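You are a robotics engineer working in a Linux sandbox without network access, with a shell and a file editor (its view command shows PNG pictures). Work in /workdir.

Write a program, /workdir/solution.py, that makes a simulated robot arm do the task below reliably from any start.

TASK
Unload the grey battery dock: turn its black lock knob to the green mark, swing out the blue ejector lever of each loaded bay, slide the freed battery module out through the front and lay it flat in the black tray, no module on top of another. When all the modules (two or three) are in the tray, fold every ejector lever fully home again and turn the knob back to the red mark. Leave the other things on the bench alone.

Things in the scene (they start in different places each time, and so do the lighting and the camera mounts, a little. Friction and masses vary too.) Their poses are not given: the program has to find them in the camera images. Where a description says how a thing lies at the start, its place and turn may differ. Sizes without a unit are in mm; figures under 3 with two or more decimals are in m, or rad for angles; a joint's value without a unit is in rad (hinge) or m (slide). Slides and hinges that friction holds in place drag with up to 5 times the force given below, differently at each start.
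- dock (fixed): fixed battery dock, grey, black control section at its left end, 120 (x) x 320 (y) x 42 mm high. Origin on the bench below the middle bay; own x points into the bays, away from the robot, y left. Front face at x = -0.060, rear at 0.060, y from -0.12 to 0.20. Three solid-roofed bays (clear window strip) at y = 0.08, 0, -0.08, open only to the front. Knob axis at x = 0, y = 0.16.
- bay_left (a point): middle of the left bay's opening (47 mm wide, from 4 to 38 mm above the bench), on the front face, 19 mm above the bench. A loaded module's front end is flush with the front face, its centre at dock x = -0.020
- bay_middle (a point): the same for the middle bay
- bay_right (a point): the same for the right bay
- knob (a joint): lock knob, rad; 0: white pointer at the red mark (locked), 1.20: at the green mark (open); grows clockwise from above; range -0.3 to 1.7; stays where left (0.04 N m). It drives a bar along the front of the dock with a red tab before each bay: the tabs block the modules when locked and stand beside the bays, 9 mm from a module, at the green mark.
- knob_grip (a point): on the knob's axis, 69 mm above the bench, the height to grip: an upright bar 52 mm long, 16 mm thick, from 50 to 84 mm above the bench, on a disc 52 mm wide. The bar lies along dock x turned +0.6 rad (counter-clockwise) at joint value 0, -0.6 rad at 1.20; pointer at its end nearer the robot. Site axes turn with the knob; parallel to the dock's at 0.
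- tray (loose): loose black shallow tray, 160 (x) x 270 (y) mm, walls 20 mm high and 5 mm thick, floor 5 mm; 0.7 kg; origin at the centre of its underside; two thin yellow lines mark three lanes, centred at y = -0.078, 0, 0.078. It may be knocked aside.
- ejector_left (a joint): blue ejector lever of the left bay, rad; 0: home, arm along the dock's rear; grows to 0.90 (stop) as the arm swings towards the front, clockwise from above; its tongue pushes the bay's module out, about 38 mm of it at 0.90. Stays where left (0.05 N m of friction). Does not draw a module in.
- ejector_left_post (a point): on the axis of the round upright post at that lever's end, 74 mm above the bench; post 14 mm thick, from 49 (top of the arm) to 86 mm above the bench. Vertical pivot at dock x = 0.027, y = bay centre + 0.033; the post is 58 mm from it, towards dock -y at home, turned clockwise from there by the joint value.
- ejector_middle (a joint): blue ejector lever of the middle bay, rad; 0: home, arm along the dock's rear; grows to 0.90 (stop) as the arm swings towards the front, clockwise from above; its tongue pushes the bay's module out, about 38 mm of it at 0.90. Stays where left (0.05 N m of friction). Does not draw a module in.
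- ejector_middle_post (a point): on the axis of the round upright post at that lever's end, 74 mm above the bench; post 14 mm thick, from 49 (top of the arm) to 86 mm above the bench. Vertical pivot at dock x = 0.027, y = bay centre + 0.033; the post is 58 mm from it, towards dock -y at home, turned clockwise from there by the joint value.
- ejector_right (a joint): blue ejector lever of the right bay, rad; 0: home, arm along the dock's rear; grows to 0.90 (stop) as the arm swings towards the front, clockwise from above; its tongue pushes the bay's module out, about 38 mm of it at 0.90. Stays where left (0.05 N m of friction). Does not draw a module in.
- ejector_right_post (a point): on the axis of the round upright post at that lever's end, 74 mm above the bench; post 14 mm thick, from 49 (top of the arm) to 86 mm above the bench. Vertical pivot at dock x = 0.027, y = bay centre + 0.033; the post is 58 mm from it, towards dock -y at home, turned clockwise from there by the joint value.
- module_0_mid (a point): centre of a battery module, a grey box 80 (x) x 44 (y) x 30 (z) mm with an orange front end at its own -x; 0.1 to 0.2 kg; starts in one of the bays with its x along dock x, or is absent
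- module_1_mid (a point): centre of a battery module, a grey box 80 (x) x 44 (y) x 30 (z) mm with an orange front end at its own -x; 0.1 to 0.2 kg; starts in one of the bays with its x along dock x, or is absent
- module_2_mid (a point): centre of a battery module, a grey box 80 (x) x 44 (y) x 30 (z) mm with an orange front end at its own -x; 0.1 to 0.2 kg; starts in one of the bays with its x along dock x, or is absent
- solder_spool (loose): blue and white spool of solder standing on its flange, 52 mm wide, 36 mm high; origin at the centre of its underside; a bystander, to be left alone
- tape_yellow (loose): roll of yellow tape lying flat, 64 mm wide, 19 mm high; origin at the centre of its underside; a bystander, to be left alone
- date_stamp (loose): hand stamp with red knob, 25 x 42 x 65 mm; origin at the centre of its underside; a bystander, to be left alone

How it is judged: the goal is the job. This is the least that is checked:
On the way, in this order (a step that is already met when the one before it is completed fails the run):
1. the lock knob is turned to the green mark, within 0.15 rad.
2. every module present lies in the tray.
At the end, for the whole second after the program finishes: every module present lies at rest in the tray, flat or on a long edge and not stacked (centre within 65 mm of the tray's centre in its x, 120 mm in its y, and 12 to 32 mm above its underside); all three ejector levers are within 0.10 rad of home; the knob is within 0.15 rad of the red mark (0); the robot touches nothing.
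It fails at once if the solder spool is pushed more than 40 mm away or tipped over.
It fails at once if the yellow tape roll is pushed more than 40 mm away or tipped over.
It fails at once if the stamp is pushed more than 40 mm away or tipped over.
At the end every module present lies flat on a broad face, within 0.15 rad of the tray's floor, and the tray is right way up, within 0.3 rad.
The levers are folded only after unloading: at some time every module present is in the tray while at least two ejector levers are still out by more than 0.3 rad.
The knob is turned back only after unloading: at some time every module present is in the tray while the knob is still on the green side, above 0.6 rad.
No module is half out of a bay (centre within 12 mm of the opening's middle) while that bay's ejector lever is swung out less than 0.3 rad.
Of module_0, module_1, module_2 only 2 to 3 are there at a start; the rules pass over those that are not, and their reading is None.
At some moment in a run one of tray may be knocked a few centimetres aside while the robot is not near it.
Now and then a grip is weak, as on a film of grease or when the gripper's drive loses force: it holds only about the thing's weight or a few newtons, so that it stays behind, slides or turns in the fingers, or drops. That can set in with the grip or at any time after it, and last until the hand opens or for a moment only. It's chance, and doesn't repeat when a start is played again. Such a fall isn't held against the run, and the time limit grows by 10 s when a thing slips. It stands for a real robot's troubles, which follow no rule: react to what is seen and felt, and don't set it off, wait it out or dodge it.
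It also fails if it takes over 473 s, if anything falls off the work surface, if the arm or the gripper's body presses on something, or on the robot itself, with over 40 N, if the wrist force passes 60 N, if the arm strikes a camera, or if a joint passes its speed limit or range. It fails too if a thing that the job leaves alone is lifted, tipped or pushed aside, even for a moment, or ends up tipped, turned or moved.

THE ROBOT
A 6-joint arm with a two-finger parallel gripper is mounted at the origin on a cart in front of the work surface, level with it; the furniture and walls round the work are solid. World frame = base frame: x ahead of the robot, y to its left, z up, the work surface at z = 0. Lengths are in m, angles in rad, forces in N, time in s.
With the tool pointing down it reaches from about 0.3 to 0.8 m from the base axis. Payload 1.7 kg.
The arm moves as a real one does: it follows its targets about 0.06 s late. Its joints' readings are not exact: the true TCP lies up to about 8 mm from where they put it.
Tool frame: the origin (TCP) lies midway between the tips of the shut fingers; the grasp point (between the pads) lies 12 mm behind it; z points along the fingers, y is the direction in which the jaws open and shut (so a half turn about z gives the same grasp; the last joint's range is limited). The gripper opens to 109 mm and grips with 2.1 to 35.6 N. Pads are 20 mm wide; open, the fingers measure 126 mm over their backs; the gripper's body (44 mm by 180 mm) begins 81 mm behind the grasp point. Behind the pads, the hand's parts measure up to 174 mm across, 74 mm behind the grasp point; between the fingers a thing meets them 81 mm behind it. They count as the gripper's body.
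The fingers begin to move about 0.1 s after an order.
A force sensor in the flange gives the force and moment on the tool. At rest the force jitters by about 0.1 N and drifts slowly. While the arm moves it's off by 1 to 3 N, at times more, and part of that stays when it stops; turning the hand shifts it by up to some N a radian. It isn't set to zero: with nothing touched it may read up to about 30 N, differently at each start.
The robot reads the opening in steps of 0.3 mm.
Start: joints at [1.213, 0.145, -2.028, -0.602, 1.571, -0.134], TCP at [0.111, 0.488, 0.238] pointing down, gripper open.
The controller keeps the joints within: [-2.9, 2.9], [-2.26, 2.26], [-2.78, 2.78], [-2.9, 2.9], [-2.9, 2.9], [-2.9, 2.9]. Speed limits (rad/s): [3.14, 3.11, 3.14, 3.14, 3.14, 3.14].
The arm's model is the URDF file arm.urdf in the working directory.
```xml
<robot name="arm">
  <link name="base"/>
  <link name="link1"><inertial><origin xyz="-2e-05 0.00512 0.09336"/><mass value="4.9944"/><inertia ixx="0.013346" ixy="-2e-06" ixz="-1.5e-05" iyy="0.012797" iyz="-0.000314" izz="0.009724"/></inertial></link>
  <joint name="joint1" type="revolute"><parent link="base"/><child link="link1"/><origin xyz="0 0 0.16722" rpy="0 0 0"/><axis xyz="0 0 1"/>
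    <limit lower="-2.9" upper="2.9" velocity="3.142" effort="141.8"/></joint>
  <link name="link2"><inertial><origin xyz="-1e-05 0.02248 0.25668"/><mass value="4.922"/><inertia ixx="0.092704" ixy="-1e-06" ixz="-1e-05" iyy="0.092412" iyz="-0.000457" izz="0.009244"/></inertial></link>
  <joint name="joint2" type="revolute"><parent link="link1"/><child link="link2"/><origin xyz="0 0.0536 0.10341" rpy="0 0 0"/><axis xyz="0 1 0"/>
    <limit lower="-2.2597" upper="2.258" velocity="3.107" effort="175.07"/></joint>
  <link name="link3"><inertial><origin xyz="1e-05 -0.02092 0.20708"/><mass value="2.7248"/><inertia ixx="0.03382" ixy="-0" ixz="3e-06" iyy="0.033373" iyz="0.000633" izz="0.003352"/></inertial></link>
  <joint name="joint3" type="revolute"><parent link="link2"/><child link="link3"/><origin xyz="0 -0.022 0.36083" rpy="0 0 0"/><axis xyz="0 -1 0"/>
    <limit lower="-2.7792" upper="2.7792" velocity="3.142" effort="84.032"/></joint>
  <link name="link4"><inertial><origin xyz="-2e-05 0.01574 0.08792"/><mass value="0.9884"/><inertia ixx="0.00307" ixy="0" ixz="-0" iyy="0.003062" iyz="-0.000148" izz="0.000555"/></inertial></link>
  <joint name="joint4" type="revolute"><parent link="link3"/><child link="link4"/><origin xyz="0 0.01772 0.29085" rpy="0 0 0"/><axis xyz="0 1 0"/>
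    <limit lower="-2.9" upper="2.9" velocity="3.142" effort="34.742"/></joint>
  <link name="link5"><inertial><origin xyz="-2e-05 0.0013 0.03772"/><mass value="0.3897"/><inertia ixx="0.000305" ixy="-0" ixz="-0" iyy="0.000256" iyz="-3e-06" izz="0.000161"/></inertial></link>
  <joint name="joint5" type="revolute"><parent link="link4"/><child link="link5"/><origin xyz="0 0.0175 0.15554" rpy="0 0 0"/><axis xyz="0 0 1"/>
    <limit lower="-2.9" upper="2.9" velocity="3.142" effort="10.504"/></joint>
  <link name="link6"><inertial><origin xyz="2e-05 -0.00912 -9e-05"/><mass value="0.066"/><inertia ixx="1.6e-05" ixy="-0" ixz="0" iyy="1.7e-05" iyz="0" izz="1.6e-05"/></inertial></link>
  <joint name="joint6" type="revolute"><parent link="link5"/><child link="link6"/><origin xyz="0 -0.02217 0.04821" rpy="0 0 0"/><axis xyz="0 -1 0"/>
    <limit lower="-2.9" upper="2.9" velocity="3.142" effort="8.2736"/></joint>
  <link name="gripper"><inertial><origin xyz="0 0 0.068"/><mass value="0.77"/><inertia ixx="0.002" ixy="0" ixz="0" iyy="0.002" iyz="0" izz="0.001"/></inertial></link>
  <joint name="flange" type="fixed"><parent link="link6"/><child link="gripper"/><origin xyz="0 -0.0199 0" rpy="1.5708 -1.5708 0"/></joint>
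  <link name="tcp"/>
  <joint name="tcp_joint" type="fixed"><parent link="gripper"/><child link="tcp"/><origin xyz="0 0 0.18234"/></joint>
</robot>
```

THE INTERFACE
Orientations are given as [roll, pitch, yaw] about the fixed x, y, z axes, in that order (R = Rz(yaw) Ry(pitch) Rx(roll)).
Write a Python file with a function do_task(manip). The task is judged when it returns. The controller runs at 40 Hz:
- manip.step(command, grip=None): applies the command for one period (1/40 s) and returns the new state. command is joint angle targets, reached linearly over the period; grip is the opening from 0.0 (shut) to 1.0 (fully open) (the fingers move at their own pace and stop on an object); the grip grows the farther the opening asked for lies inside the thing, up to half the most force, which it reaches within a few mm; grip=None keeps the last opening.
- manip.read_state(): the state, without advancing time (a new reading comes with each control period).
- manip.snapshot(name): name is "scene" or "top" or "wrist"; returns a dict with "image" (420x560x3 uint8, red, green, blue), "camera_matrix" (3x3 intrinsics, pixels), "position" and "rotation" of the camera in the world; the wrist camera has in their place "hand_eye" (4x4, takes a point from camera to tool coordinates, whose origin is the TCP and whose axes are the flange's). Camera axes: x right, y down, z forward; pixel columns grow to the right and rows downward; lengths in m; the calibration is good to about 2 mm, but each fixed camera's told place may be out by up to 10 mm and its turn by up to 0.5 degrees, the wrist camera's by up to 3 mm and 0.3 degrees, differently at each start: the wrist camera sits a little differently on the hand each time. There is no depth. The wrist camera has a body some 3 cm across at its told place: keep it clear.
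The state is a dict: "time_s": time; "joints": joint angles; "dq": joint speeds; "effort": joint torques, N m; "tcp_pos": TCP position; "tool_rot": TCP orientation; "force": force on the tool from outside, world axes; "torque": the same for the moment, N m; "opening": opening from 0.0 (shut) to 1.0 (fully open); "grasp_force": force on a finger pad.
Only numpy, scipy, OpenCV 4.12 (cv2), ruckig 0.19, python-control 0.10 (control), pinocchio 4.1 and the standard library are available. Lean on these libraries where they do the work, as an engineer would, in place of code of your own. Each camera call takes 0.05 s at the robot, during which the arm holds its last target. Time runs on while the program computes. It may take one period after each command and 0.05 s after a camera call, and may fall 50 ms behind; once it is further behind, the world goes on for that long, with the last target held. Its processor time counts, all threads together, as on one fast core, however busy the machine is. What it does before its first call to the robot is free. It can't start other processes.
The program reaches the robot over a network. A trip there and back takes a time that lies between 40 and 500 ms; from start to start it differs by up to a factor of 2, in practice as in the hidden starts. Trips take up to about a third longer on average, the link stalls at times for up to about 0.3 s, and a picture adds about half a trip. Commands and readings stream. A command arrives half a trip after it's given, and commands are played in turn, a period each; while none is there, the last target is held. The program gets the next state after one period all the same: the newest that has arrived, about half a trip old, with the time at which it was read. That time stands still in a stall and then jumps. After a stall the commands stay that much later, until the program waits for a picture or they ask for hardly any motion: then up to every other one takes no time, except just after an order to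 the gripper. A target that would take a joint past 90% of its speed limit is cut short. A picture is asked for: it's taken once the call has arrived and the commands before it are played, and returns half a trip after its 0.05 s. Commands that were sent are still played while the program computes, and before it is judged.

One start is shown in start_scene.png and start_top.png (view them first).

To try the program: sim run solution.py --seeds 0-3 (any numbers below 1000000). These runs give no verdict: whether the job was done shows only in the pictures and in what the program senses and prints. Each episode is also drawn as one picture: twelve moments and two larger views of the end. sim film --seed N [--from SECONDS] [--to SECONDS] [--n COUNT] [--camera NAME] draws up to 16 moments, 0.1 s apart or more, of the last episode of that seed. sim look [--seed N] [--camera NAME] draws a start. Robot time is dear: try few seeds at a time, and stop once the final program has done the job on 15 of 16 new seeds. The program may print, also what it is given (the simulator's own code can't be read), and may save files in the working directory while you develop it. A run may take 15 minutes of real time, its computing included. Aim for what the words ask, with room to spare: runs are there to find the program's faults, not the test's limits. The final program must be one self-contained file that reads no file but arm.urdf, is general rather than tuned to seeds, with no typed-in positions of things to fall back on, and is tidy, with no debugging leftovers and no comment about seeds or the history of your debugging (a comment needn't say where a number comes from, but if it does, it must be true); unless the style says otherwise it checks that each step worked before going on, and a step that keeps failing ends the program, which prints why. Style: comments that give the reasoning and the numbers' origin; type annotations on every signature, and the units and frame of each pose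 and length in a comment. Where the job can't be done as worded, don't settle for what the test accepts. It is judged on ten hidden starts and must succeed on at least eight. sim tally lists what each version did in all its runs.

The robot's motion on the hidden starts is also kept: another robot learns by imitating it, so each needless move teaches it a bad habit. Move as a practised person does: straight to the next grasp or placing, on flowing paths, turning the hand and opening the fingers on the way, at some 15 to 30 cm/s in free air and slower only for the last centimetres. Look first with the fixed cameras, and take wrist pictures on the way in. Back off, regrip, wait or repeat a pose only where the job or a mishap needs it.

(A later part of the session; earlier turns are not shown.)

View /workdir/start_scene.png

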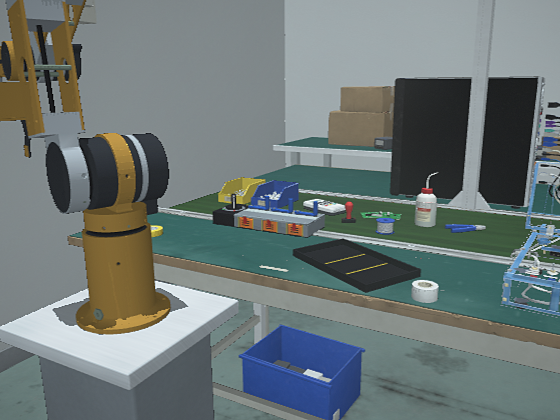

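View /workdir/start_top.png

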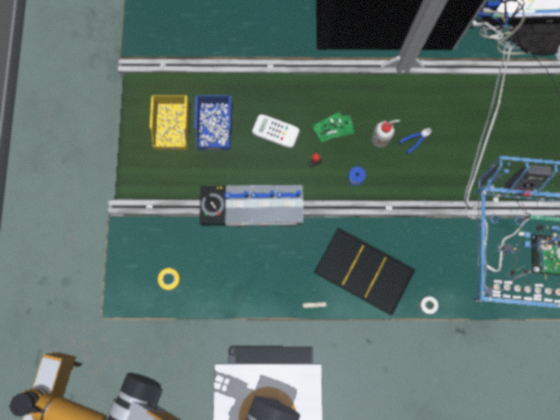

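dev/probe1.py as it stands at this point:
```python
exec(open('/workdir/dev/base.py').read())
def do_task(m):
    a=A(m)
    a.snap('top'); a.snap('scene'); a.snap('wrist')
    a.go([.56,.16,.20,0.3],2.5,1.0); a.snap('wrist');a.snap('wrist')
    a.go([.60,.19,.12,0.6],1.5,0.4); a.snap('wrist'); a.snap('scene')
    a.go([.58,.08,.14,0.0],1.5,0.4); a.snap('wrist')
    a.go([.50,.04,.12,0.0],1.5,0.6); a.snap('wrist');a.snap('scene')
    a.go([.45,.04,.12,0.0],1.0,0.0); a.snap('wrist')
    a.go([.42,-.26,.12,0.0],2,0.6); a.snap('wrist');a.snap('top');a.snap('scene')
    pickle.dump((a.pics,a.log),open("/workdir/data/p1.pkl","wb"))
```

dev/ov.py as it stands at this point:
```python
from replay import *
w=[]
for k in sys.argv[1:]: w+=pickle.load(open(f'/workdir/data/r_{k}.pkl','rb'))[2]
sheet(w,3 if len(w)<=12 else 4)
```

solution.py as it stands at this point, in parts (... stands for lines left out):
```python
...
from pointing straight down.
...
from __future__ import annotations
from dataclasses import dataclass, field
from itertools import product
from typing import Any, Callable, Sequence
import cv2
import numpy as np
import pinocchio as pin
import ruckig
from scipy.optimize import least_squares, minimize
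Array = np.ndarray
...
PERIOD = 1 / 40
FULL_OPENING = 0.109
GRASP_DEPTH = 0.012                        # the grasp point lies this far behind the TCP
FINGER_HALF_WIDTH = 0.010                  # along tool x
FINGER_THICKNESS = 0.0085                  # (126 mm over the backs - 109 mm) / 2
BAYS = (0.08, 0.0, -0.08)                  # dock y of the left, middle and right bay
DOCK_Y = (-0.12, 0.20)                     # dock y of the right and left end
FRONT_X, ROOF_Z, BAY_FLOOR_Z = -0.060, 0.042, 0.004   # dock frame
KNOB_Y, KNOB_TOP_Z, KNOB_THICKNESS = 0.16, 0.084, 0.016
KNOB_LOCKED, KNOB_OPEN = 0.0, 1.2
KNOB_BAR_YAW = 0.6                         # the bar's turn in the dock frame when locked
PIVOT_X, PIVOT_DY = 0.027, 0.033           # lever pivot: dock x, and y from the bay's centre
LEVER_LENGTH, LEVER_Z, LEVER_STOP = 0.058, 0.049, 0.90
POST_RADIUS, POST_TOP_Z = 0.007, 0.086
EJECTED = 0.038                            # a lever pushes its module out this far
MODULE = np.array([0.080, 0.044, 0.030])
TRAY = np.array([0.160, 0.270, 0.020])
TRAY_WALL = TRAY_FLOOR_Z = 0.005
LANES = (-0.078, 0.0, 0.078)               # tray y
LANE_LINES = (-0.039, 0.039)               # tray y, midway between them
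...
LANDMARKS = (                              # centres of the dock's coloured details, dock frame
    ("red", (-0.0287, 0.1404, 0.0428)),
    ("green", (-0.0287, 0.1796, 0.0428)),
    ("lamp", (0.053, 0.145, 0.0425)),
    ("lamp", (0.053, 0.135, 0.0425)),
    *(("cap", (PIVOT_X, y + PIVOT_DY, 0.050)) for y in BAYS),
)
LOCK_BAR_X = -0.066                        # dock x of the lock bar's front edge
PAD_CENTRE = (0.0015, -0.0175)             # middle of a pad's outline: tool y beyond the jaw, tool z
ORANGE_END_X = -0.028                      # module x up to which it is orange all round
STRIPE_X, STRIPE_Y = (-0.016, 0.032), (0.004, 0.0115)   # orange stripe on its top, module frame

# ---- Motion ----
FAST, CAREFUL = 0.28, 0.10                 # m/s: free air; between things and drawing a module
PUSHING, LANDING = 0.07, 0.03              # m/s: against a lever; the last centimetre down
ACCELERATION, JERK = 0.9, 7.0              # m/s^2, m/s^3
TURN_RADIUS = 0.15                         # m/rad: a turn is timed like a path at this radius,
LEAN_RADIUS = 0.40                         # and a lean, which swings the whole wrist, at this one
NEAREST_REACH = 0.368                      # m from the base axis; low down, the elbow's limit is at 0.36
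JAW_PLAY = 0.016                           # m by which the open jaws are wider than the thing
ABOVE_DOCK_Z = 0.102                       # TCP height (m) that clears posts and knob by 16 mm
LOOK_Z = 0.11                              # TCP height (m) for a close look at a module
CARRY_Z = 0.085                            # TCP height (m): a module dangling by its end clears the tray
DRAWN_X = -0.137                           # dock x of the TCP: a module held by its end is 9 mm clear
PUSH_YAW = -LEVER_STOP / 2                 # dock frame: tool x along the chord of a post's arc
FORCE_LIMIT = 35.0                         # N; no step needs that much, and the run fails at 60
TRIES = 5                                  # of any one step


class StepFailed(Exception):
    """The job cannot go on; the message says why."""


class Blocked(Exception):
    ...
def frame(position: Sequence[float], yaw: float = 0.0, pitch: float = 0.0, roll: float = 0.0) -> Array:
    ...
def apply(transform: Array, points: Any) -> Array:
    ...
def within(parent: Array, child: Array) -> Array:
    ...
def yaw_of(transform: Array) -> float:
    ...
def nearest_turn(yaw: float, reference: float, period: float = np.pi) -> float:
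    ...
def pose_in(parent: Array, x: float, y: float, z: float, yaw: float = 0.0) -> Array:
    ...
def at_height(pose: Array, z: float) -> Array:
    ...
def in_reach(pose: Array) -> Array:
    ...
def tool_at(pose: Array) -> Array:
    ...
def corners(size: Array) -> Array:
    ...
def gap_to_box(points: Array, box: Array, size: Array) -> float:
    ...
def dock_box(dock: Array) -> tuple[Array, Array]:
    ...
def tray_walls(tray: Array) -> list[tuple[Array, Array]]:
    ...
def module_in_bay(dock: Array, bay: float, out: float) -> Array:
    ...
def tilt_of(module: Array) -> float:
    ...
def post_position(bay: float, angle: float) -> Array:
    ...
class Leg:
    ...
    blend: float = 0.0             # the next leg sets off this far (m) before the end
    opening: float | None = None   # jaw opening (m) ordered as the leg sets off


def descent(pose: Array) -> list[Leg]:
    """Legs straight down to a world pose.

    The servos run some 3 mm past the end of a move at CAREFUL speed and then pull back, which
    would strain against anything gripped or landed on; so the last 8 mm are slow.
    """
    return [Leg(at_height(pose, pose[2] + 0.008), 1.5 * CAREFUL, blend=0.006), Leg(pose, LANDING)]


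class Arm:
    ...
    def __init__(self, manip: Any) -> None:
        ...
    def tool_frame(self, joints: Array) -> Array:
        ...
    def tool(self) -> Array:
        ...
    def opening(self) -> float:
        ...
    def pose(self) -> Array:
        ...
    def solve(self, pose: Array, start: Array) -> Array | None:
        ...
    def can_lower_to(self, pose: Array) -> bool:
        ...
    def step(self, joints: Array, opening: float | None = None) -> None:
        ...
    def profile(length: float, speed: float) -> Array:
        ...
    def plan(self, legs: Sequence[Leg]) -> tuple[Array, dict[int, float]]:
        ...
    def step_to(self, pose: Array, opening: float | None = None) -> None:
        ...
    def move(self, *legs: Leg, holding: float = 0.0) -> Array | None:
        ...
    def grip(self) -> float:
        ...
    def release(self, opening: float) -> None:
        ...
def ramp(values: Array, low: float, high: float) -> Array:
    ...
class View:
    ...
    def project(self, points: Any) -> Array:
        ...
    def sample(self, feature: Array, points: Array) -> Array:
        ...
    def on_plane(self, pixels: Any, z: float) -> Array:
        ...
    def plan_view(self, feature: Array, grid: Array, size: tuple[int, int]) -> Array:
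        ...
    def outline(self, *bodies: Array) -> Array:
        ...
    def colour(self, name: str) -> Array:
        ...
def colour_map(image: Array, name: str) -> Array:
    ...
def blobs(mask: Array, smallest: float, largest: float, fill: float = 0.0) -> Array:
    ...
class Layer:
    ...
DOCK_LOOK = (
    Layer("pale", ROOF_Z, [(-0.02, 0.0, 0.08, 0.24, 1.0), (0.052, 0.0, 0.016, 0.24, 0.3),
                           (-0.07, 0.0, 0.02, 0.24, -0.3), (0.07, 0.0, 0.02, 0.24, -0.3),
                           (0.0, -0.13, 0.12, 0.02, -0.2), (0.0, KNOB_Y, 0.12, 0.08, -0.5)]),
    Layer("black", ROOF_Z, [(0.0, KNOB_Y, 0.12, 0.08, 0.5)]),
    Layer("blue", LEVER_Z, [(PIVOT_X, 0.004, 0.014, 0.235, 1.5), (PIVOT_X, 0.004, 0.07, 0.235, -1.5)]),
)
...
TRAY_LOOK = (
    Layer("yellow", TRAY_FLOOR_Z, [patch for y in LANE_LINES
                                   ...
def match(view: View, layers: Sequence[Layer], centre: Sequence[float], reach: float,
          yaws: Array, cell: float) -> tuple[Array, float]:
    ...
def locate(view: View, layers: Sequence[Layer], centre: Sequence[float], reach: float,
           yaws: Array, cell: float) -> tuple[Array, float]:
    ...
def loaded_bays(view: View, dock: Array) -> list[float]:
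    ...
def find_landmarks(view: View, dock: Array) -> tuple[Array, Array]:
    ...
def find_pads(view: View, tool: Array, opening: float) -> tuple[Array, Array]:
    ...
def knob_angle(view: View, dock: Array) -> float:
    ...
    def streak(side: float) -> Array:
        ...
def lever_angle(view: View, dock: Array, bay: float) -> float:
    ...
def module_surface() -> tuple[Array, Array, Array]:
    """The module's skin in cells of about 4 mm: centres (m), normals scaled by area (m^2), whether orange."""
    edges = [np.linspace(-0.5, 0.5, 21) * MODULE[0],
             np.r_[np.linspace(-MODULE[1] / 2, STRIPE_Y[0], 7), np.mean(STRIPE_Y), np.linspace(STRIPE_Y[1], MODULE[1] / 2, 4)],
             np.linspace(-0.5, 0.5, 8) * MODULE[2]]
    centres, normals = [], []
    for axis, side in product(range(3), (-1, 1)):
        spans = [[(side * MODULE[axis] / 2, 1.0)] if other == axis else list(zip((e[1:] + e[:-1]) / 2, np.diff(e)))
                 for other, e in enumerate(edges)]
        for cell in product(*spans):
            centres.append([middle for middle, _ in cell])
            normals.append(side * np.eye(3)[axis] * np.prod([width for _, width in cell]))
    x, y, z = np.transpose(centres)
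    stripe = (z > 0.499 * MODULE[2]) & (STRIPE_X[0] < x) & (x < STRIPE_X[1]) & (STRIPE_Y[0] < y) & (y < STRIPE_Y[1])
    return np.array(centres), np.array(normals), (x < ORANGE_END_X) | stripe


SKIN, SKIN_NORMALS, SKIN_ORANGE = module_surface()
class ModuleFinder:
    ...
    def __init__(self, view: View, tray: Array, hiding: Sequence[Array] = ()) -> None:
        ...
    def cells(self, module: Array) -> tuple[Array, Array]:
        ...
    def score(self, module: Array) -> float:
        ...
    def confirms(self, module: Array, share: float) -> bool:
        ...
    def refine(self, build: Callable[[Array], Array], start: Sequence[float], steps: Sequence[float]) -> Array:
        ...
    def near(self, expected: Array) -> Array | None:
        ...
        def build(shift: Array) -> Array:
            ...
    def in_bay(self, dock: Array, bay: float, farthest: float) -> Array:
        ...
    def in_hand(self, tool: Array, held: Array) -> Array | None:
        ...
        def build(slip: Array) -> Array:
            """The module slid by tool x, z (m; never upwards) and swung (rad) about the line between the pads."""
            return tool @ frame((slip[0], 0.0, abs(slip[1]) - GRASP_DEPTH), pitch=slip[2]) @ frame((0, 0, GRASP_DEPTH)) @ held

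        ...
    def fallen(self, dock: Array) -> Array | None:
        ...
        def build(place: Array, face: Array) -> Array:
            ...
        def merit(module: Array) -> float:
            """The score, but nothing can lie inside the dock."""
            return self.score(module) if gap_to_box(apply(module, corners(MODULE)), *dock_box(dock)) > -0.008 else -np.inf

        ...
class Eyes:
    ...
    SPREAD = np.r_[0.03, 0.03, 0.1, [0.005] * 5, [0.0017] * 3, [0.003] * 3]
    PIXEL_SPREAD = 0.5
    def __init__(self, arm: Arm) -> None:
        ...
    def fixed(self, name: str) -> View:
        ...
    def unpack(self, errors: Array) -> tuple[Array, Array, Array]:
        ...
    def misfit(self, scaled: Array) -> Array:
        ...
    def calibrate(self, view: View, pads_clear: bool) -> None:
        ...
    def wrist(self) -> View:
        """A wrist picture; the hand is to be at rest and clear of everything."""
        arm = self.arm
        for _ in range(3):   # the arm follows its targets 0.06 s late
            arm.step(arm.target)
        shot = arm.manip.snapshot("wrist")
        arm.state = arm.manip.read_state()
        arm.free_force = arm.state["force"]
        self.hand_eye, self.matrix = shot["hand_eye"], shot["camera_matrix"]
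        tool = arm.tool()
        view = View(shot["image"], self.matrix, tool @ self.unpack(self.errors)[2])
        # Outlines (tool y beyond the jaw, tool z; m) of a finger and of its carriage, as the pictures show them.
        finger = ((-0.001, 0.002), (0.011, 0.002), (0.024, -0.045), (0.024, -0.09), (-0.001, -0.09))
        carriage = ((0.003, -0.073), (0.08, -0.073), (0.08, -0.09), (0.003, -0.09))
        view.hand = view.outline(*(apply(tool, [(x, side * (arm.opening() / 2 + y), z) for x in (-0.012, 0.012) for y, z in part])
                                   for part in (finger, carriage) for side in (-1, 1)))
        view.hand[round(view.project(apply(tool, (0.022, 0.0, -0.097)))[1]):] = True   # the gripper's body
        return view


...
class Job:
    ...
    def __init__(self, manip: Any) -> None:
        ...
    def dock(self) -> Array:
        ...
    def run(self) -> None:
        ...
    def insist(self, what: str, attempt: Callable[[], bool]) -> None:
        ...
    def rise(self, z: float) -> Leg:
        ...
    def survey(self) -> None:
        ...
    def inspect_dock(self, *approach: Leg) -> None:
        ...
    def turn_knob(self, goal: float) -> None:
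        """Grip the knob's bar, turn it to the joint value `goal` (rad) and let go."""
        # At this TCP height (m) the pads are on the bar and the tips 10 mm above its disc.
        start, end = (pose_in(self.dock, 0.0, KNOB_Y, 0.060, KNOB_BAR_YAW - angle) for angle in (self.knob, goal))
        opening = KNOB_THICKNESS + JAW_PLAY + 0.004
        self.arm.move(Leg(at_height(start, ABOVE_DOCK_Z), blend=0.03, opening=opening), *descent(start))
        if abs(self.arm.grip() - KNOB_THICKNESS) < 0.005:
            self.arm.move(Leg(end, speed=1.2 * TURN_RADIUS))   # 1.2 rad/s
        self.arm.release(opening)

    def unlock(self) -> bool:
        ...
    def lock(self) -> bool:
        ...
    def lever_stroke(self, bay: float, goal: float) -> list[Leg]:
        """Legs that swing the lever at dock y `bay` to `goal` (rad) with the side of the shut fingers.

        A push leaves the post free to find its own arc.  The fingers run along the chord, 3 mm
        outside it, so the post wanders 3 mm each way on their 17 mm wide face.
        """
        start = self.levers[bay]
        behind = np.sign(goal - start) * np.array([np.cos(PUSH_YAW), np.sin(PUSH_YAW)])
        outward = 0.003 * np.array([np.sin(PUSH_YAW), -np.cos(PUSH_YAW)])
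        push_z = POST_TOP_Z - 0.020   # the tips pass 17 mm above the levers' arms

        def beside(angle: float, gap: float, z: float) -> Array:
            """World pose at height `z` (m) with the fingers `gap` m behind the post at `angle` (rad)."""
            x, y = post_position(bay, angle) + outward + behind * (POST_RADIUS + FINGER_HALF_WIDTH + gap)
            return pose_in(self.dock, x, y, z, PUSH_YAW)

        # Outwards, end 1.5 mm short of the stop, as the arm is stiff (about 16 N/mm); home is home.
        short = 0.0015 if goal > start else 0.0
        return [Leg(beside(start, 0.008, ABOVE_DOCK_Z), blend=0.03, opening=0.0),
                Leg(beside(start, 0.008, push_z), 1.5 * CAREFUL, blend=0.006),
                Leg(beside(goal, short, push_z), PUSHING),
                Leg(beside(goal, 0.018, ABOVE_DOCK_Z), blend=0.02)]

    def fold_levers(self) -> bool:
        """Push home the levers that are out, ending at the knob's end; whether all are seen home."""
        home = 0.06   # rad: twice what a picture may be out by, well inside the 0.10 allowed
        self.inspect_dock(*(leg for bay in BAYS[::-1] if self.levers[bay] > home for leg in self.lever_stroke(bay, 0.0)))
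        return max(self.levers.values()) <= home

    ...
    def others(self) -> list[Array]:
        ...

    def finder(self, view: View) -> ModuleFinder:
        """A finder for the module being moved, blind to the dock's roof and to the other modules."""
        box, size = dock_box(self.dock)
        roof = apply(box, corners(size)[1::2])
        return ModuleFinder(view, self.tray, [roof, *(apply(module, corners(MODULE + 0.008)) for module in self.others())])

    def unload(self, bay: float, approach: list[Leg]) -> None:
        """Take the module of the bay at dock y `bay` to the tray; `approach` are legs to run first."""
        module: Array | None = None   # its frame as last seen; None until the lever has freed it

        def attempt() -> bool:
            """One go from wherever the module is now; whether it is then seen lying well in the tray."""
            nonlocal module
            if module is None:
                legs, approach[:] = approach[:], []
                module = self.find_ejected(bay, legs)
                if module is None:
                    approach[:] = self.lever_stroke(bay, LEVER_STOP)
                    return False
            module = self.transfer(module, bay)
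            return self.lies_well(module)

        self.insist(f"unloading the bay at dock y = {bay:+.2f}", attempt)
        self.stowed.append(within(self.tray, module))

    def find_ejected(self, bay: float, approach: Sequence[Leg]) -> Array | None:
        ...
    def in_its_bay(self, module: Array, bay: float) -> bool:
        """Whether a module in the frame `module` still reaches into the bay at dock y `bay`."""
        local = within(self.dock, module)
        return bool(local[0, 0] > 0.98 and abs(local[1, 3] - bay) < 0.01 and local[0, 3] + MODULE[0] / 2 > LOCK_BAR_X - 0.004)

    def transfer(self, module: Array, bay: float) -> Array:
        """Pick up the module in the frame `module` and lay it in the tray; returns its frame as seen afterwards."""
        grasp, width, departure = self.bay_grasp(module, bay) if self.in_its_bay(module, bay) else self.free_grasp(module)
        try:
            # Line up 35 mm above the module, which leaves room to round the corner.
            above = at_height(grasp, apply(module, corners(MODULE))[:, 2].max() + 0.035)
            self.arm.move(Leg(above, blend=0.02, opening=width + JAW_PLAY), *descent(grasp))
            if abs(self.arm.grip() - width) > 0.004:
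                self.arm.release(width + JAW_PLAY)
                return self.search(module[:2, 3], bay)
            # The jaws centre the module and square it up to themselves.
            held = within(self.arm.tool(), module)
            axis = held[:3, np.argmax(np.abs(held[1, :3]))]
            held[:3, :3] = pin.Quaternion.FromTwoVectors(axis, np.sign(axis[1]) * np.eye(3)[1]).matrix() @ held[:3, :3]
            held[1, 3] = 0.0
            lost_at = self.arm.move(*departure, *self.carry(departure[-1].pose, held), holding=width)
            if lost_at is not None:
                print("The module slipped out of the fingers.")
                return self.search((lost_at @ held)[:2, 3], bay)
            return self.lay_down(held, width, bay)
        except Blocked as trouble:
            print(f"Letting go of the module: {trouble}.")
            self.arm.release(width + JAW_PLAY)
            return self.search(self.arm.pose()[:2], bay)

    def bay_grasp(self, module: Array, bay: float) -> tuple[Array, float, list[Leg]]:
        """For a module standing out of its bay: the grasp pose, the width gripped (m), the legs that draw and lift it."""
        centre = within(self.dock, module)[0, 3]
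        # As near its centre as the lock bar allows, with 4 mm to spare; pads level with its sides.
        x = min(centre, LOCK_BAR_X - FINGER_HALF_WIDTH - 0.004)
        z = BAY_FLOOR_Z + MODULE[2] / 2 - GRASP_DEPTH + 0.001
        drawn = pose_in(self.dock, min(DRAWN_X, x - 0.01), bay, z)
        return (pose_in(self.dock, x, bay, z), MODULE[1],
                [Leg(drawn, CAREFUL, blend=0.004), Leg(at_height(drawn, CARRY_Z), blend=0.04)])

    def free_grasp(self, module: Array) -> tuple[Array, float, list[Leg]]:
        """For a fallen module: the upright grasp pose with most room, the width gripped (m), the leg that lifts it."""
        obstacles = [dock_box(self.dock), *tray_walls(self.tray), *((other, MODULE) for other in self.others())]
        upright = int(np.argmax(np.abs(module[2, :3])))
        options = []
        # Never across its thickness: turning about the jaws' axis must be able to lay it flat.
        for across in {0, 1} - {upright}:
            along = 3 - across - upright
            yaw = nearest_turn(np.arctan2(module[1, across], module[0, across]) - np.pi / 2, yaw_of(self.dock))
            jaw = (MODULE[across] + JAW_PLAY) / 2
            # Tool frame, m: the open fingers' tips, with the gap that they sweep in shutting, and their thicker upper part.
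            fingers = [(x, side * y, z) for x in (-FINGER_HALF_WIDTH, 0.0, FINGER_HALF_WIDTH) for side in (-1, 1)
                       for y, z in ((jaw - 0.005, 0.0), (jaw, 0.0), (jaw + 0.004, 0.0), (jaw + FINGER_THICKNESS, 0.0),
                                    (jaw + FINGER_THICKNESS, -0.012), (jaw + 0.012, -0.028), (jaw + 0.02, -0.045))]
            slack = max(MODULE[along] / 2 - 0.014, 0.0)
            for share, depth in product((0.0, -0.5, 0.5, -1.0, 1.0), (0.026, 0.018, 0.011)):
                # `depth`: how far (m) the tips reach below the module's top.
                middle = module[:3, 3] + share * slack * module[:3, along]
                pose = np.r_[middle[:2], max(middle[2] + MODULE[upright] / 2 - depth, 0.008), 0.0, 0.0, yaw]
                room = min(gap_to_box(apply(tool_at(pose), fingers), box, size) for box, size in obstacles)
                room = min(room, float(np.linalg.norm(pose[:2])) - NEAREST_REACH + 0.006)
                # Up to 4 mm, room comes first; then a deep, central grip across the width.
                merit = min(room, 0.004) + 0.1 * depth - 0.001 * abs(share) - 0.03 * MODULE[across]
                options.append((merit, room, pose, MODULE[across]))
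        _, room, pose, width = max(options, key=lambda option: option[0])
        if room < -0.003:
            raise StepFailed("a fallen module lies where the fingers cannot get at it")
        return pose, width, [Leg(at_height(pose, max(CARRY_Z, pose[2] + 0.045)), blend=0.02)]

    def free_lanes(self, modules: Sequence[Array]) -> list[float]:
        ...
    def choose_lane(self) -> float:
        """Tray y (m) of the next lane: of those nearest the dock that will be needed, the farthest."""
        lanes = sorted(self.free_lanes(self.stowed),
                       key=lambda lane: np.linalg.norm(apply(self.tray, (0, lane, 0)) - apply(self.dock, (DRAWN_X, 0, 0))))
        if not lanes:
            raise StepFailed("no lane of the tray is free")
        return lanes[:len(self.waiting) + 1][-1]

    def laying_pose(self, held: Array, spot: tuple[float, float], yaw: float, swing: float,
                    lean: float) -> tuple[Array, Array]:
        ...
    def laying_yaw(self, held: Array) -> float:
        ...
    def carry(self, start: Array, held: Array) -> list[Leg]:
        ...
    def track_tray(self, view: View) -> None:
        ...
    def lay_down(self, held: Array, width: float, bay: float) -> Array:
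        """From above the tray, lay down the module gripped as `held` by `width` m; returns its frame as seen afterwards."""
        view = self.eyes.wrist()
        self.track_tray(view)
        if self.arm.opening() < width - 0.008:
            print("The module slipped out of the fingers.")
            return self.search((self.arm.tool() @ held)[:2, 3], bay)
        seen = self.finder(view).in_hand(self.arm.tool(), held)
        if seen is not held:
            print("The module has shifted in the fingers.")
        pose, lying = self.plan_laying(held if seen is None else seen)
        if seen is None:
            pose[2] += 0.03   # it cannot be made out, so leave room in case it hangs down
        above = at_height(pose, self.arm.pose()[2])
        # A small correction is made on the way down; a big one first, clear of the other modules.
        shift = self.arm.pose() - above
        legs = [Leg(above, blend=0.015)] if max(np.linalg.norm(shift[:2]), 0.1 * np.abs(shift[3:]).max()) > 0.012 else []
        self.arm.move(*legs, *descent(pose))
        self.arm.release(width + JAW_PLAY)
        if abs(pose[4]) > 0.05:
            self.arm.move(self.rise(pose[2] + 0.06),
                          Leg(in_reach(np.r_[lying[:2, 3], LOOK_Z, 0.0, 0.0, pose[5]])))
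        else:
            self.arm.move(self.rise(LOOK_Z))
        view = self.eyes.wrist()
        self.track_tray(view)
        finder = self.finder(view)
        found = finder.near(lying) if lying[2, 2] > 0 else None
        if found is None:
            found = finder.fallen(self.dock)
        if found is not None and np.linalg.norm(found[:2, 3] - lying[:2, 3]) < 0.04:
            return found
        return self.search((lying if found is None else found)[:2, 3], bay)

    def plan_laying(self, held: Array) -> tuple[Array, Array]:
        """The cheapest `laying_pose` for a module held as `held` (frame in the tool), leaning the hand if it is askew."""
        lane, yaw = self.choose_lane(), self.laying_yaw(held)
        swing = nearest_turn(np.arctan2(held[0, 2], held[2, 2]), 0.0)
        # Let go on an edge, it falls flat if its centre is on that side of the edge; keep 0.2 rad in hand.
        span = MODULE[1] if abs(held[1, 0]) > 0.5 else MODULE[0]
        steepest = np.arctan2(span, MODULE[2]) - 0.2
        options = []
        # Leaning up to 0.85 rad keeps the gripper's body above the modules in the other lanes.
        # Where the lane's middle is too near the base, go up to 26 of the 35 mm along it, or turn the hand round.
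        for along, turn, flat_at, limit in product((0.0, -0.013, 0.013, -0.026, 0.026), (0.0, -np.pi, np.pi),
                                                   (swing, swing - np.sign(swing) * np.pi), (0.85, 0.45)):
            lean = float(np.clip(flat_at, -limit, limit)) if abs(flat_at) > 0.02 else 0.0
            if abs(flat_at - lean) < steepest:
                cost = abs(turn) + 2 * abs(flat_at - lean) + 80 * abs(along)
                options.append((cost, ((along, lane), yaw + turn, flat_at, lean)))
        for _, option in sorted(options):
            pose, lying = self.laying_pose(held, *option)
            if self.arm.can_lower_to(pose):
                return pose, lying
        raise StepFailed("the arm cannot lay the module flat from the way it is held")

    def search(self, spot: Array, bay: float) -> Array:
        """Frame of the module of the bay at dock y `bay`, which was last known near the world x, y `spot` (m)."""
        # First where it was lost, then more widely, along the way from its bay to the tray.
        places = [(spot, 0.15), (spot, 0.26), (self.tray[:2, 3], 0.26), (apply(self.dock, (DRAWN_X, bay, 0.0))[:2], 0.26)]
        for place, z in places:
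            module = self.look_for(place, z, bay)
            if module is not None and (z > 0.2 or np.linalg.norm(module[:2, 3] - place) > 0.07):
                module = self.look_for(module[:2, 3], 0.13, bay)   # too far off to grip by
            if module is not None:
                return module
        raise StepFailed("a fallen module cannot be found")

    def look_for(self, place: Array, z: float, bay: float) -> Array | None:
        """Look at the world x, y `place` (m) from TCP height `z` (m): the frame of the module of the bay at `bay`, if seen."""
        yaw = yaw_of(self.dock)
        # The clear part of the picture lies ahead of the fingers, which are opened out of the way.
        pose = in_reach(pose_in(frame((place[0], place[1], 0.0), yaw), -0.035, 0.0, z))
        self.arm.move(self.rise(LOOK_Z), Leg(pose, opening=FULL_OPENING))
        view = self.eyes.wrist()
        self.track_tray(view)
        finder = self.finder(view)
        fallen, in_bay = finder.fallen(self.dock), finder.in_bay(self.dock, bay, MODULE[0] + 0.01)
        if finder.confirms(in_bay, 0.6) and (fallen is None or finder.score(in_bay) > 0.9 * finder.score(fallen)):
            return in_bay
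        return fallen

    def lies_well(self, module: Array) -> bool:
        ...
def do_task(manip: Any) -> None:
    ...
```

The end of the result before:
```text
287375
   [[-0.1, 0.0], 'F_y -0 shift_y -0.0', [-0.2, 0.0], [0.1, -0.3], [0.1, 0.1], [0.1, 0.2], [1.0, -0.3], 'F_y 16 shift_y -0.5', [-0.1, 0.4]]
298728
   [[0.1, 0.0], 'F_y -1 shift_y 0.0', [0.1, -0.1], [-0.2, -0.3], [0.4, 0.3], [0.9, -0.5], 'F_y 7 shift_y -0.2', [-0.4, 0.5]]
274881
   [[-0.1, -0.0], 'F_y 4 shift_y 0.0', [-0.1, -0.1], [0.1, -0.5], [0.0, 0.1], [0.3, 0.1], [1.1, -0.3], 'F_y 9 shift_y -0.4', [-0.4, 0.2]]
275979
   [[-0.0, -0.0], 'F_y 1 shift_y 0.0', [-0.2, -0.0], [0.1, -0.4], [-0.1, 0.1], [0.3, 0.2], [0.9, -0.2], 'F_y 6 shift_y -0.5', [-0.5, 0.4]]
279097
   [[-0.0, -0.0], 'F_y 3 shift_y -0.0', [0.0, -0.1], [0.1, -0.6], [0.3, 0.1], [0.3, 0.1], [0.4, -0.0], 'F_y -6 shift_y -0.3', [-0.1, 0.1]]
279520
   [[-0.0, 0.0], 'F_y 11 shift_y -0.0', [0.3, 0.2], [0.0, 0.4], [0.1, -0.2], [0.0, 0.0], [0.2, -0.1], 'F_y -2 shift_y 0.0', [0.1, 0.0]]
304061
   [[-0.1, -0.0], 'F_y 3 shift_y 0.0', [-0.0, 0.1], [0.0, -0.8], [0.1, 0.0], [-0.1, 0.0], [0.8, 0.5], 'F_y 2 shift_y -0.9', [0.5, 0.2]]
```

```bash
cd /workdir; python3 - <<'E'
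s=open('solution.py').read()
def rep(a,b,n=1):
    global s
    assert s.count(a)==n,a
    s=s.replace(a,b)
rep('''        if abs(self.arm.grip() - KNOB_THICKNESS) < 0.005:
            self.arm.move(Leg(end, speed=1.2 * TURN_RADIUS))   # 1.2 rad/s
''','''        force_before = self.arm.state["force"]
        if abs(self.arm.grip() - KNOB_THICKNESS) < 0.005:
            # The knob cannot give, so a millimetre off its axis strains the arm: yield to what is felt.
            give = np.r_[(self.arm.state["force"] - force_before) / STIFFNESS, 0.0, 0.0, 0.0]
            self.arm.move(Leg(start + give, blend=0.002), Leg(end + give, speed=1.2 * TURN_RADIUS))   # 1.2 rad/s
''')
rep('''FORCE_LIMIT = 35.0                         # N; no step needs that much, and the run fails at 60
''','''STIFFNESS = 30e3                           # N/m: the arm's stiffest direction, measured by touching the dock
FORCE_LIMIT = 40.0                         # N; no step needs that much, and the run fails at 60
''')
rep("as the arm is stiff (about 16 N/mm); home is home.","as the arm is stiff; inwards, go all the way home.")
rep('''    def unload(self, bay: float, approach: list[Leg]) -> None:''','''    def unload(self, bay: float, approach: Sequence[Leg]) -> None:''')
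rep('''            nonlocal module
            if module is None:
                legs, approach[:] = approach[:], []
''','''            nonlocal module, approach
            if module is None:
                legs, approach = approach, []
''')
rep("approach[:] = self.lever_stroke","approach = self.lever_stroke")
rep('''        return ModuleFinder(view, self.tray, [roof, *(apply(module, corners(MODULE + 0.008)) for module in self.others())])''',
'''        modules = [apply(module, corners(MODULE + 0.008)) for module in self.others()]
        return ModuleFinder(view, self.tray, [roof, *modules])''')
rep('''        self.inspect_dock(*(leg for bay in BAYS[::-1] if self.levers[bay] > home for leg in self.lever_stroke(bay, 0.0)))''',
'''        out = [bay for bay in BAYS[::-1] if self.levers[bay] > home]
        self.inspect_dock(*(leg for bay in out for leg in self.lever_stroke(bay, 0.0)))''')
rep('''        return bool(local[0, 0] > 0.98 and abs(local[1, 3] - bay) < 0.01 and local[0, 3] + MODULE[0] / 2 > LOCK_BAR_X - 0.004)''',
'''        in_line = local[0, 0] > 0.98 and abs(local[1, 3] - bay) < 0.01
        return bool(in_line and local[0, 3] + MODULE[0] / 2 > LOCK_BAR_X - 0.004)''')
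rep('''        grasp, width, departure = self.bay_grasp(module, bay) if self.in_its_bay(module, bay) else self.free_grasp(module)''',
'''        in_bay = self.in_its_bay(module, bay)
        grasp, width, departure = self.bay_grasp(module, bay) if in_bay else self.free_grasp(module)''')
rep("For a module standing out of its bay: the grasp pose, the width gripped (m), the legs that draw and lift it.","For a module in its bay: the grasp pose, the width gripped (m), the legs that draw and lift it.")
rep("# Tool frame, m: the open fingers' tips, with the gap that they sweep in shutting, and their thicker upper part.","# Tool frame, m: the open fingertips, the gap that they sweep in shutting, their thicker upper part.")
rep('''        lanes = sorted(self.free_lanes(self.stowed),
                       key=lambda lane: np.linalg.norm(apply(self.tray, (0, lane, 0)) - apply(self.dock, (DRAWN_X, 0, 0))))''',
'''        source = apply(within(self.tray, self.dock), (DRAWN_X, 0.0, 0.0))   # tray frame
        lanes = sorted(self.free_lanes(self.stowed), key=lambda lane: abs(lane - source[1]))''')
rep("From above the tray, lay down the module gripped as `held` by `width` m; returns its frame as seen afterwards.","From above the tray, lay down the module held as `held` by `width` m; returns its frame as then seen.")
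rep('''        shift = self.arm.pose() - above
        legs = [Leg(above, blend=0.015)] if max(np.linalg.norm(shift[:2]), 0.1 * np.abs(shift[3:]).max()) > 0.012 else []
''','''        shift = self.arm.pose() - above
        big = np.linalg.norm(shift[:2]) > 0.012 or np.abs(shift[3:]).max() > 0.12
        legs = [Leg(above, blend=0.015)] if big else []
''')
rep("The cheapest `laying_pose` for a module held as `held` (frame in the tool), leaning the hand if it is askew.","The cheapest `laying_pose` for a module held as `held` (frame in the tool), leaning if it is askew.")
rep('''        places = [(spot, 0.15), (spot, 0.26), (self.tray[:2, 3], 0.26), (apply(self.dock, (DRAWN_X, bay, 0.0))[:2], 0.26)]
        for place, z in places:''','''        before_bay = apply(self.dock, (DRAWN_X, bay, 0.0))[:2]
        for place, z in ((spot, 0.15), (spot, 0.26), (self.tray[:2, 3], 0.26), (before_bay, 0.26)):''')
rep("Look at the world x, y `place` (m) from TCP height `z` (m): the frame of the module of the bay at `bay`, if seen.","Look at the world x, y `place` (m) from TCP height `z` (m): the frame of `bay`'s module, if seen.")
rep('''    edges = [np.linspace(-0.5, 0.5, 21) * MODULE[0],
             np.r_[np.linspace(-MODULE[1] / 2, STRIPE_Y[0], 7), np.mean(STRIPE_Y), np.linspace(STRIPE_Y[1], MODULE[1] / 2, 4)],
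''','''    edges = [np.linspace(-0.5, 0.5, 21) * MODULE[0],
             np.r_[np.linspace(-MODULE[1] / 2, STRIPE_Y[0], 7), np.mean(STRIPE_Y),
                   np.linspace(STRIPE_Y[1], MODULE[1] / 2, 4)],
''')
rep('''            return tool @ frame((slip[0], 0.0, abs(slip[1]) - GRASP_DEPTH), pitch=slip[2]) @ frame((0, 0, GRASP_DEPTH)) @ held''',
'''            pivot = frame((slip[0], 0.0, abs(slip[1]) - GRASP_DEPTH), pitch=slip[2])
            return tool @ pivot @ frame((0.0, 0.0, GRASP_DEPTH)) @ held''')
rep('''            return self.score(module) if gap_to_box(apply(module, corners(MODULE)), *dock_box(dock)) > -0.008 else -np.inf''',
'''            outside = gap_to_box(apply(module, corners(MODULE)), *dock_box(dock)) > -0.008
            return self.score(module) if outside else -np.inf''')
rep('''        view.hand = view.outline(*(apply(tool, [(x, side * (arm.opening() / 2 + y), z) for x in (-0.012, 0.012) for y, z in part])
                                   for part in (finger, carriage) for side in (-1, 1)))''','''        parts = [[(x, side * (arm.opening() / 2 + y), z) for x in (-0.012, 0.012) for y, z in part]
                 for part in (finger, carriage) for side in (-1, 1)]
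        view.hand = view.outline(*(apply(tool, part) for part in parts))''')
rep("LOOK_Z = 0.11   ","LOOK_Z = 0.11   ")
rep("# m/s: against a lever; the last centimetre down","# m/s: against a lever; the last stretch down")
rep("# m/s: free air; between things and drawing a module","# m/s: free air; drawing a module out")
rep("FAST, CAREFUL = 0.28, 0.10                 # m/s: free air; drawing a module out\nPUSHING, LANDING = 0.07, 0.03              # m/s: against a lever; the last stretch down",
    "FAST, LOWERING, LANDING = 0.28, 0.15, 0.03  # m/s: free air; going down; its last stretch\nDRAWING, PUSHING = 0.10, 0.07              # m/s: a module out of its bay; against a lever")
s=s.replace("1.5 * CAREFUL","LOWERING").replace("Leg(drawn, CAREFUL","Leg(drawn, DRAWING").replace("at CAREFUL speed","at 0.1 m/s")
assert 'CAREFUL' not in s
open('solution.py','w').write(s)
E
awk 'length>120{print FILENAME": "FNR": "length}' solution.py; python3 -m pyflakes solution.py 2>&1 | head; sed -n 1,85p solution.py; cat solution.py dev/rec.py > dev/run.py; sim run dev/run.py --seeds 17,19
```

```text
"""Unload the battery dock into the tray, then fold the levers and lock the dock again.

Units are m, rad, s and N throughout.  The world frame is the robot's base, with z = 0 on the
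bench; the dock, tray, module and tool frames are those of the task description.
A "frame" is a 4x4 matrix from a thing's own coordinates to the world, unless another parent is
named.  A "pose" is [x, y, z, roll, pitch, yaw] of the TCP in the world, with the angles counted
from pointing straight down.

The fixed cameras give the rough layout.  Wrist pictures, taken where the hand passes anyway,
refine it for the next step and check the last one.
"""
from __future__ import annotations

from dataclasses import dataclass, field
from itertools import product
from typing import Any, Callable, Sequence

import cv2
import numpy as np
import pinocchio as pin
import ruckig
from scipy.optimize import least_squares, minimize

Array = np.ndarray
cv2.setNumThreads(1)

# ---- From the task description (m, rad, s) ----
PERIOD = 1 / 40
FULL_OPENING = 0.109
GRASP_DEPTH = 0.012                        # the grasp point lies this far behind the TCP
FINGER_HALF_WIDTH = 0.010                  # along tool x
FINGER_THICKNESS = 0.0085                  # (126 mm over the backs - 109 mm) / 2
BAYS = (0.08, 0.0, -0.08)                  # dock y of the left, middle and right bay
DOCK_Y = (-0.12, 0.20)                     # dock y of the right and left end
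FRONT_X, ROOF_Z, BAY_FLOOR_Z = -0.060, 0.042, 0.004   # dock frame
KNOB_Y, KNOB_TOP_Z, KNOB_THICKNESS = 0.16, 0.084, 0.016
KNOB_LOCKED, KNOB_OPEN = 0.0, 1.2
KNOB_BAR_YAW = 0.6                         # the bar's turn in the dock frame when locked
PIVOT_X, PIVOT_DY = 0.027, 0.033           # lever pivot: dock x, and y from the bay's centre
LEVER_LENGTH, LEVER_Z, LEVER_STOP = 0.058, 0.049, 0.90
POST_RADIUS, POST_TOP_Z = 0.007, 0.086
EJECTED = 0.038                            # a lever pushes its module out this far
MODULE = np.array([0.080, 0.044, 0.030])
TRAY = np.array([0.160, 0.270, 0.020])
TRAY_WALL = TRAY_FLOOR_Z = 0.005
LANES = (-0.078, 0.0, 0.078)               # tray y
LANE_LINES = (-0.039, 0.039)               # tray y, midway between them

# ---- Measured in wrist pictures (m) ----
LANDMARKS = (                              # centres of the dock's coloured details, dock frame
    ("red", (-0.0287, 0.1404, 0.0428)),
    ("green", (-0.0287, 0.1796, 0.0428)),
    ("lamp", (0.053, 0.145, 0.0425)),
    ("lamp", (0.053, 0.135, 0.0425)),
    *(("cap", (PIVOT_X, y + PIVOT_DY, 0.050)) for y in BAYS),
)
LOCK_BAR_X = -0.066                        # dock x of the lock bar's front edge
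PAD_CENTRE = (0.0015, -0.0175)             # middle of a pad's outline: tool y beyond the jaw, tool z
ORANGE_END_X = -0.028                      # module x up to which it is orange all round
STRIPE_X, STRIPE_Y = (-0.016, 0.032), (0.004, 0.0115)   # orange stripe on its top, module frame

# ---- Motion ----
FAST, LOWERING, LANDING = 0.28, 0.15, 0.03  # m/s: free air; going down; its last stretch
DRAWING, PUSHING = 0.10, 0.07              # m/s: a module out of its bay; against a lever
ACCELERATION, JERK = 0.9, 7.0              # m/s^2, m/s^3
TURN_RADIUS = 0.15                         # m/rad: a turn is timed like a path at this radius,
LEAN_RADIUS = 0.40                         # and a lean, which swings the whole wrist, at this one
NEAREST_REACH = 0.368                      # m from the base axis; low down, the elbow's limit is at 0.36
JAW_PLAY = 0.016                           # m by which the open jaws are wider than the thing
ABOVE_DOCK_Z = 0.102                       # TCP height (m) that clears posts and knob by 16 mm
LOOK_Z = 0.11                              # TCP height (m) for a close look at a module
CARRY_Z = 0.085                            # TCP height (m): a module dangling by its end clears the tray
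DRAWN_X = -0.137                           # dock x of the TCP: a module held by its end is 9 mm clear
PUSH_YAW = -LEVER_STOP / 2                 # dock frame: tool x along the chord of a post's arc
STIFFNESS = 30e3                           # N/m: the arm's stiffest direction, measured by touching the dock
FORCE_LIMIT = 40.0                         # N; no step needs that much, and the run fails at 60
TRIES = 5                                  # of any one step


class StepFailed(Exception):
    """The job cannot go on; the message says why."""


class Blocked(Exception):
    """The hand met too much force and has drawn back."""
seed 17: ran (47.13 s, 0.49 s of it while the program computed)
  peaks (forces smoothed over 0.04 s; joint_speed as a share of its limit): {'wrist_N': 26.56, 'joint_speed': 0.37}
  printed:
      t=22.7 lies True [0.001 0.001 0.02 ] 0.0 tray [ 0.42  -0.297] 0.18
      t=33.5 lies True [0.    0.077 0.02 ] 0.0 tray [ 0.401 -0.322] 0.19
      levers [ 0.01  -0.002  0.02 ] knob 0.01 err [13, -3, 1, -2, 7, -1, -1, 0, -2, 0, 1, 3, -1, 0]
    Done: 2 modules in the tray, levers home, dock locked.
    rec 298728
seed 19: ran (62.19 s, 0.63 s of it while the program computed)
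  peaks (forces smoothed over 0.04 s; joint_speed as a share of its limit): {'wrist_N': 29.3, 'joint_speed': 0.41}
  printed:
      t=25.3 lies True [-0.002 -0.077  0.02 ] 0.0 tray [ 0.527 -0.3  ] 0.0
      t=36.1 lies True [-0.     0.001  0.02 ] 0.0 tray [ 0.529 -0.299] 0.0
      t=46.9 lies True [0.002 0.077 0.02 ] 0.0 tray [ 0.529 -0.299] -0.0
      levers [0.03  0.008 0.018] knob 0.01 err [-4, -11, 2, -5, 4, 0, 1, 0, 0, 1, -1, 1, -1, -1]
    Done: 3 modules in the tray, levers home, dock locked.
    rec 287375
seed 17 drawn, picture: /workdir/pics/film_32_17.png
seed 19 drawn, picture: /workdir/pics/film_32_19.png
2 run
```

```bash
cd /workdir; python3 - <<'E'
import pickle,numpy as np
exec(open('dev/base.py').read())
np.set_printoptions(suppress=True,linewidth=200)
for k in ('287375','298728'):
    p,l,_=pickle.load(open(f'data/r_{k}.pkl','rb'))
    on=[i for i in range(1,len(l)) if l[i][2]['grasp_force']>10 and l[i-1][2]['grasp_force']<=10 and l[i][2]['opening']<.25]
    i=on[-1]; c=fk(l[i][0])[:3,3]; f0=l[i-4][2]['force']
    for j in range(i-2,i+80,5): print(k,j-i,((fk(l[j][0])[:3,3]-c)*1e3).round(1),((l[j][2]['tcp_pos']-c)*1e3).round(1),(l[j][2]['force']-f0).round(0),l[j][2]['tool_rot'][2].round(2))
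E
```

```text
287375 -2 [0. 0. 0.] [0.  0.3 0.1] [-1.  0. -0.] -0.75
287375 3 [-0. -0.  0.] [-0.2 -0.5 -0.1] [-18.  -5.  20.] -0.75
287375 8 [-0.6 -0.2  0.6] [-0.2 -0.5 -0.1] [-17.  -5.  20.] -0.75
287375 13 [-0.6 -0.2  0.6] [-0.2 -0.5 -0.1] [-17.  -5.  20.] -0.75
287375 18 [-0.6 -0.2  0.6] [-0.2 -0.5 -0.1] [-17.  -5.  20.] -0.75
287375 23 [-0.6 -0.2  0.6] [-0.2 -0.5 -0. ] [-13.  -4.  17.] -0.75
287375 28 [-0.6 -0.2  0.6] [-0.2 -0.5 -0.1] [-13.  -4.  18.] -0.71
287375 33 [-0.6 -0.2  0.6] [-0.2 -0.5 -0.1] [-14.  -6.  18.] -0.6
287375 38 [-0.6 -0.2  0.6] [-0.2 -0.5 -0.1] [-17.  -7.  20.] -0.44
287375 43 [-0.6 -0.2  0.6] [-0.3 -0.6 -0.1] [-17.  -9.  21.] -0.29
287375 48 [-0.6 -0.2  0.6] [-0.3 -0.7 -0.1] [-18.  -6.  21.] -0.15
287375 53 [-0.6 -0.2  0.6] [-0.2 -0.8 -0.1] [-17.  -8.  21.] 0.01
287375 58 [-0.6 -0.2  0.6] [-0.2 -0.8 -0.1] [-18.  -7.  21.] 0.16
287375 63 [-0.6 -0.2  0.6] [-0.2 -0.9 -0.1] [-17.  -6.  20.] 0.31
287375 68 [-0.6 -0.2  0.6] [-0.2 -0.9 -0.1] [-16.  -7.  20.] 0.4
287375 73 [-0.6 -0.2  1.8] [-0.2 -0.9 -0.1] [-16.  -7.  20.] 0.42
287375 78 [-0.5 -0.2 12.9] [-0.6 -0.5 -0.6] [-0.  1. -0.] 0.42
298728 -2 [0. 0. 0.] [0.1 0.2 0.1] [ 0. -0.  0.] -0.65
298728 3 [-0. -0.  0.] [-0.1 -0.3 -0. ] [-10.  -3.  13.] -0.65
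298728 8 [-0.3 -0.1  0.5] [-0.1 -0.3  0. ] [-10.  -3.  13.] -0.65
298728 13 [-0.3 -0.1  0.5] [-0.1 -0.3  0. ] [-11.  -3.  13.] -0.65
298728 18 [-0.3 -0.1  0.5] [-0.1 -0.3  0. ] [-10.  -3.  13.] -0.65
298728 23 [-0.3 -0.1  0.5] [-0.1 -0.3 -0. ] [-10.  -3.  13.] -0.65
298728 28 [-0.3 -0.1  0.5] [-0.1 -0.3 -0. ] [-11.  -4.  14.] -0.6
298728 33 [-0.3 -0.1  0.5] [-0.1 -0.4 -0. ] [-14.  -4.  16.] -0.48
298728 38 [-0.3 -0.1  0.5] [-0.1 -0.5 -0. ] [-14.  -5.  17.] -0.34
298728 43 [-0.3 -0.1  0.5] [-0.1 -0.6 -0. ] [-17.  -5.  18.] -0.19
298728 48 [-0.3 -0.1  0.5] [-0.1 -0.7 -0.1] [-17.  -5.  19.] -0.04
298728 53 [-0.3 -0.1  0.5] [-0.1 -0.8 -0.1] [-17.  -5.  19.] 0.12
298728 58 [-0.3 -0.1  0.5] [-0.1 -0.9 -0.1] [-17.  -6.  18.] 0.27
298728 63 [-0.3 -0.1  0.5] [-0.  -1.  -0.1] [-15.  -5.  18.] 0.42
298728 68 [-0.3 -0.1  0.5] [-0.  -1.1 -0.1] [-15.  -5.  17.] 0.52
298728 73 [-0.3 -0.1  1.6] [-0.  -1.1 -0.1] [-15.  -5.  17.] 0.55
298728 78 [-0.3 -0.1 12.7] [-0.2 -0.8 -0.4] [-0.  3. -1.] 0.55
```

```bash
cd /workdir; python3 - <<'E'
s=open('solution.py').read()
a=s.index('        force_before = '); b=s.index('        self.arm.release(opening)')
s=s[:a]+'''        if abs(self.arm.grip() - KNOB_THICKNESS) < 0.005:
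            self.arm.move(Leg(end, speed=1.2 * TURN_RADIUS))   # 1.2 rad/s
'''+s[b:]
a=s.index('STIFFNESS = '); b=s.index('TRIES = ')
s=s[:a]+"FORCE_LIMIT = 40.0                         # N; clamping the knob takes up to about 30, the run fails at 60\n"+s[b:]
s=s.replace("FAST, LOWERING, LANDING = 0.28, 0.15, 0.03  # m/s: free air; going down; its last stretch\n","FAST = 0.28                                # m/s in free air\nLOWERING, LANDING = 0.15, 0.03             # m/s: going down; its last stretch\n")
open('solution.py','w').write(s)
E
sim run solution.py --seeds 100-103; sim run solution.py --seeds 104-107
```

```text
seed 100: ran (46.33 s, 0.28 s of it while the program computed)
  peaks (forces smoothed over 0.04 s; joint_speed as a share of its limit): {'wrist_N': 29.22, 'joint_speed': 0.56}
  printed:
    Done: 2 modules in the tray, levers home, dock locked.
seed 101: ran (44.08 s, 0.47 s of it while the program computed)
  peaks (forces smoothed over 0.04 s; joint_speed as a share of its limit): {'wrist_N': 18.58, 'joint_speed': 0.37}
  printed:
    Done: 2 modules in the tray, levers home, dock locked.
seed 102: ran (64.55 s, 0.48 s of it while the program computed)
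  peaks (forces smoothed over 0.04 s; joint_speed as a share of its limit): {'wrist_N': 22.82, 'joint_speed': 0.43}
  printed:
    Done: 3 modules in the tray, levers home, dock locked.
seed 103: ran (47.29 s, 0.3 s of it while the program computed)
  peaks (forces smoothed over 0.04 s; joint_speed as a share of its limit): {'wrist_N': 17.49, 'joint_speed': 0.39}
  printed:
    Done: 2 modules in the tray, levers home, dock locked.
seed 100 drawn, picture: /workdir/pics/film_36_100.png
seed 101 drawn, picture: /workdir/pics/film_36_101.png
seed 102 drawn, picture: /workdir/pics/film_36_102.png
seed 103 drawn, picture: /workdir/pics/film_36_103.png
4 run
seed 104: ran (61.3 s, 0.57 s of it while the program computed)
  peaks (forces smoothed over 0.04 s; joint_speed as a share of its limit): {'wrist_N': 31.77, 'joint_speed': 0.49}
  printed:
    Done: 3 modules in the tray, levers home, dock locked.
seed 105: ran (45.0 s, 0.29 s of it while the program computed)
  peaks (forces smoothed over 0.04 s; joint_speed as a share of its limit): {'wrist_N': 22.03, 'joint_speed': 0.41}
  printed:
    Done: 2 modules in the tray, levers home, dock locked.
seed 106: ran (44.14 s, 0.29 s of it while the program computed)
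  peaks (forces smoothed over 0.04 s; joint_speed as a share of its limit): {'wrist_N': 13.71, 'joint_speed': 0.42}
  printed:
    Done: 2 modules in the tray, levers home, dock locked.
seed 107: ran (58.09 s, 0.32 s of it while the program computed)
  peaks (forces smoothed over 0.04 s; joint_speed as a share of its limit): {'wrist_N': 20.52, 'joint_speed': 0.37}
  printed:
    Done: 3 modules in the tray, levers home, dock locked.
seed 104 drawn, picture: /workdir/pics/film_40_104.png
seed 105 drawn, picture: /workdir/pics/film_40_105.png
seed 106 drawn, picture: /workdir/pics/film_40_106.png
seed 107 drawn, picture: /workdir/pics/film_40_107.png
4 run
```

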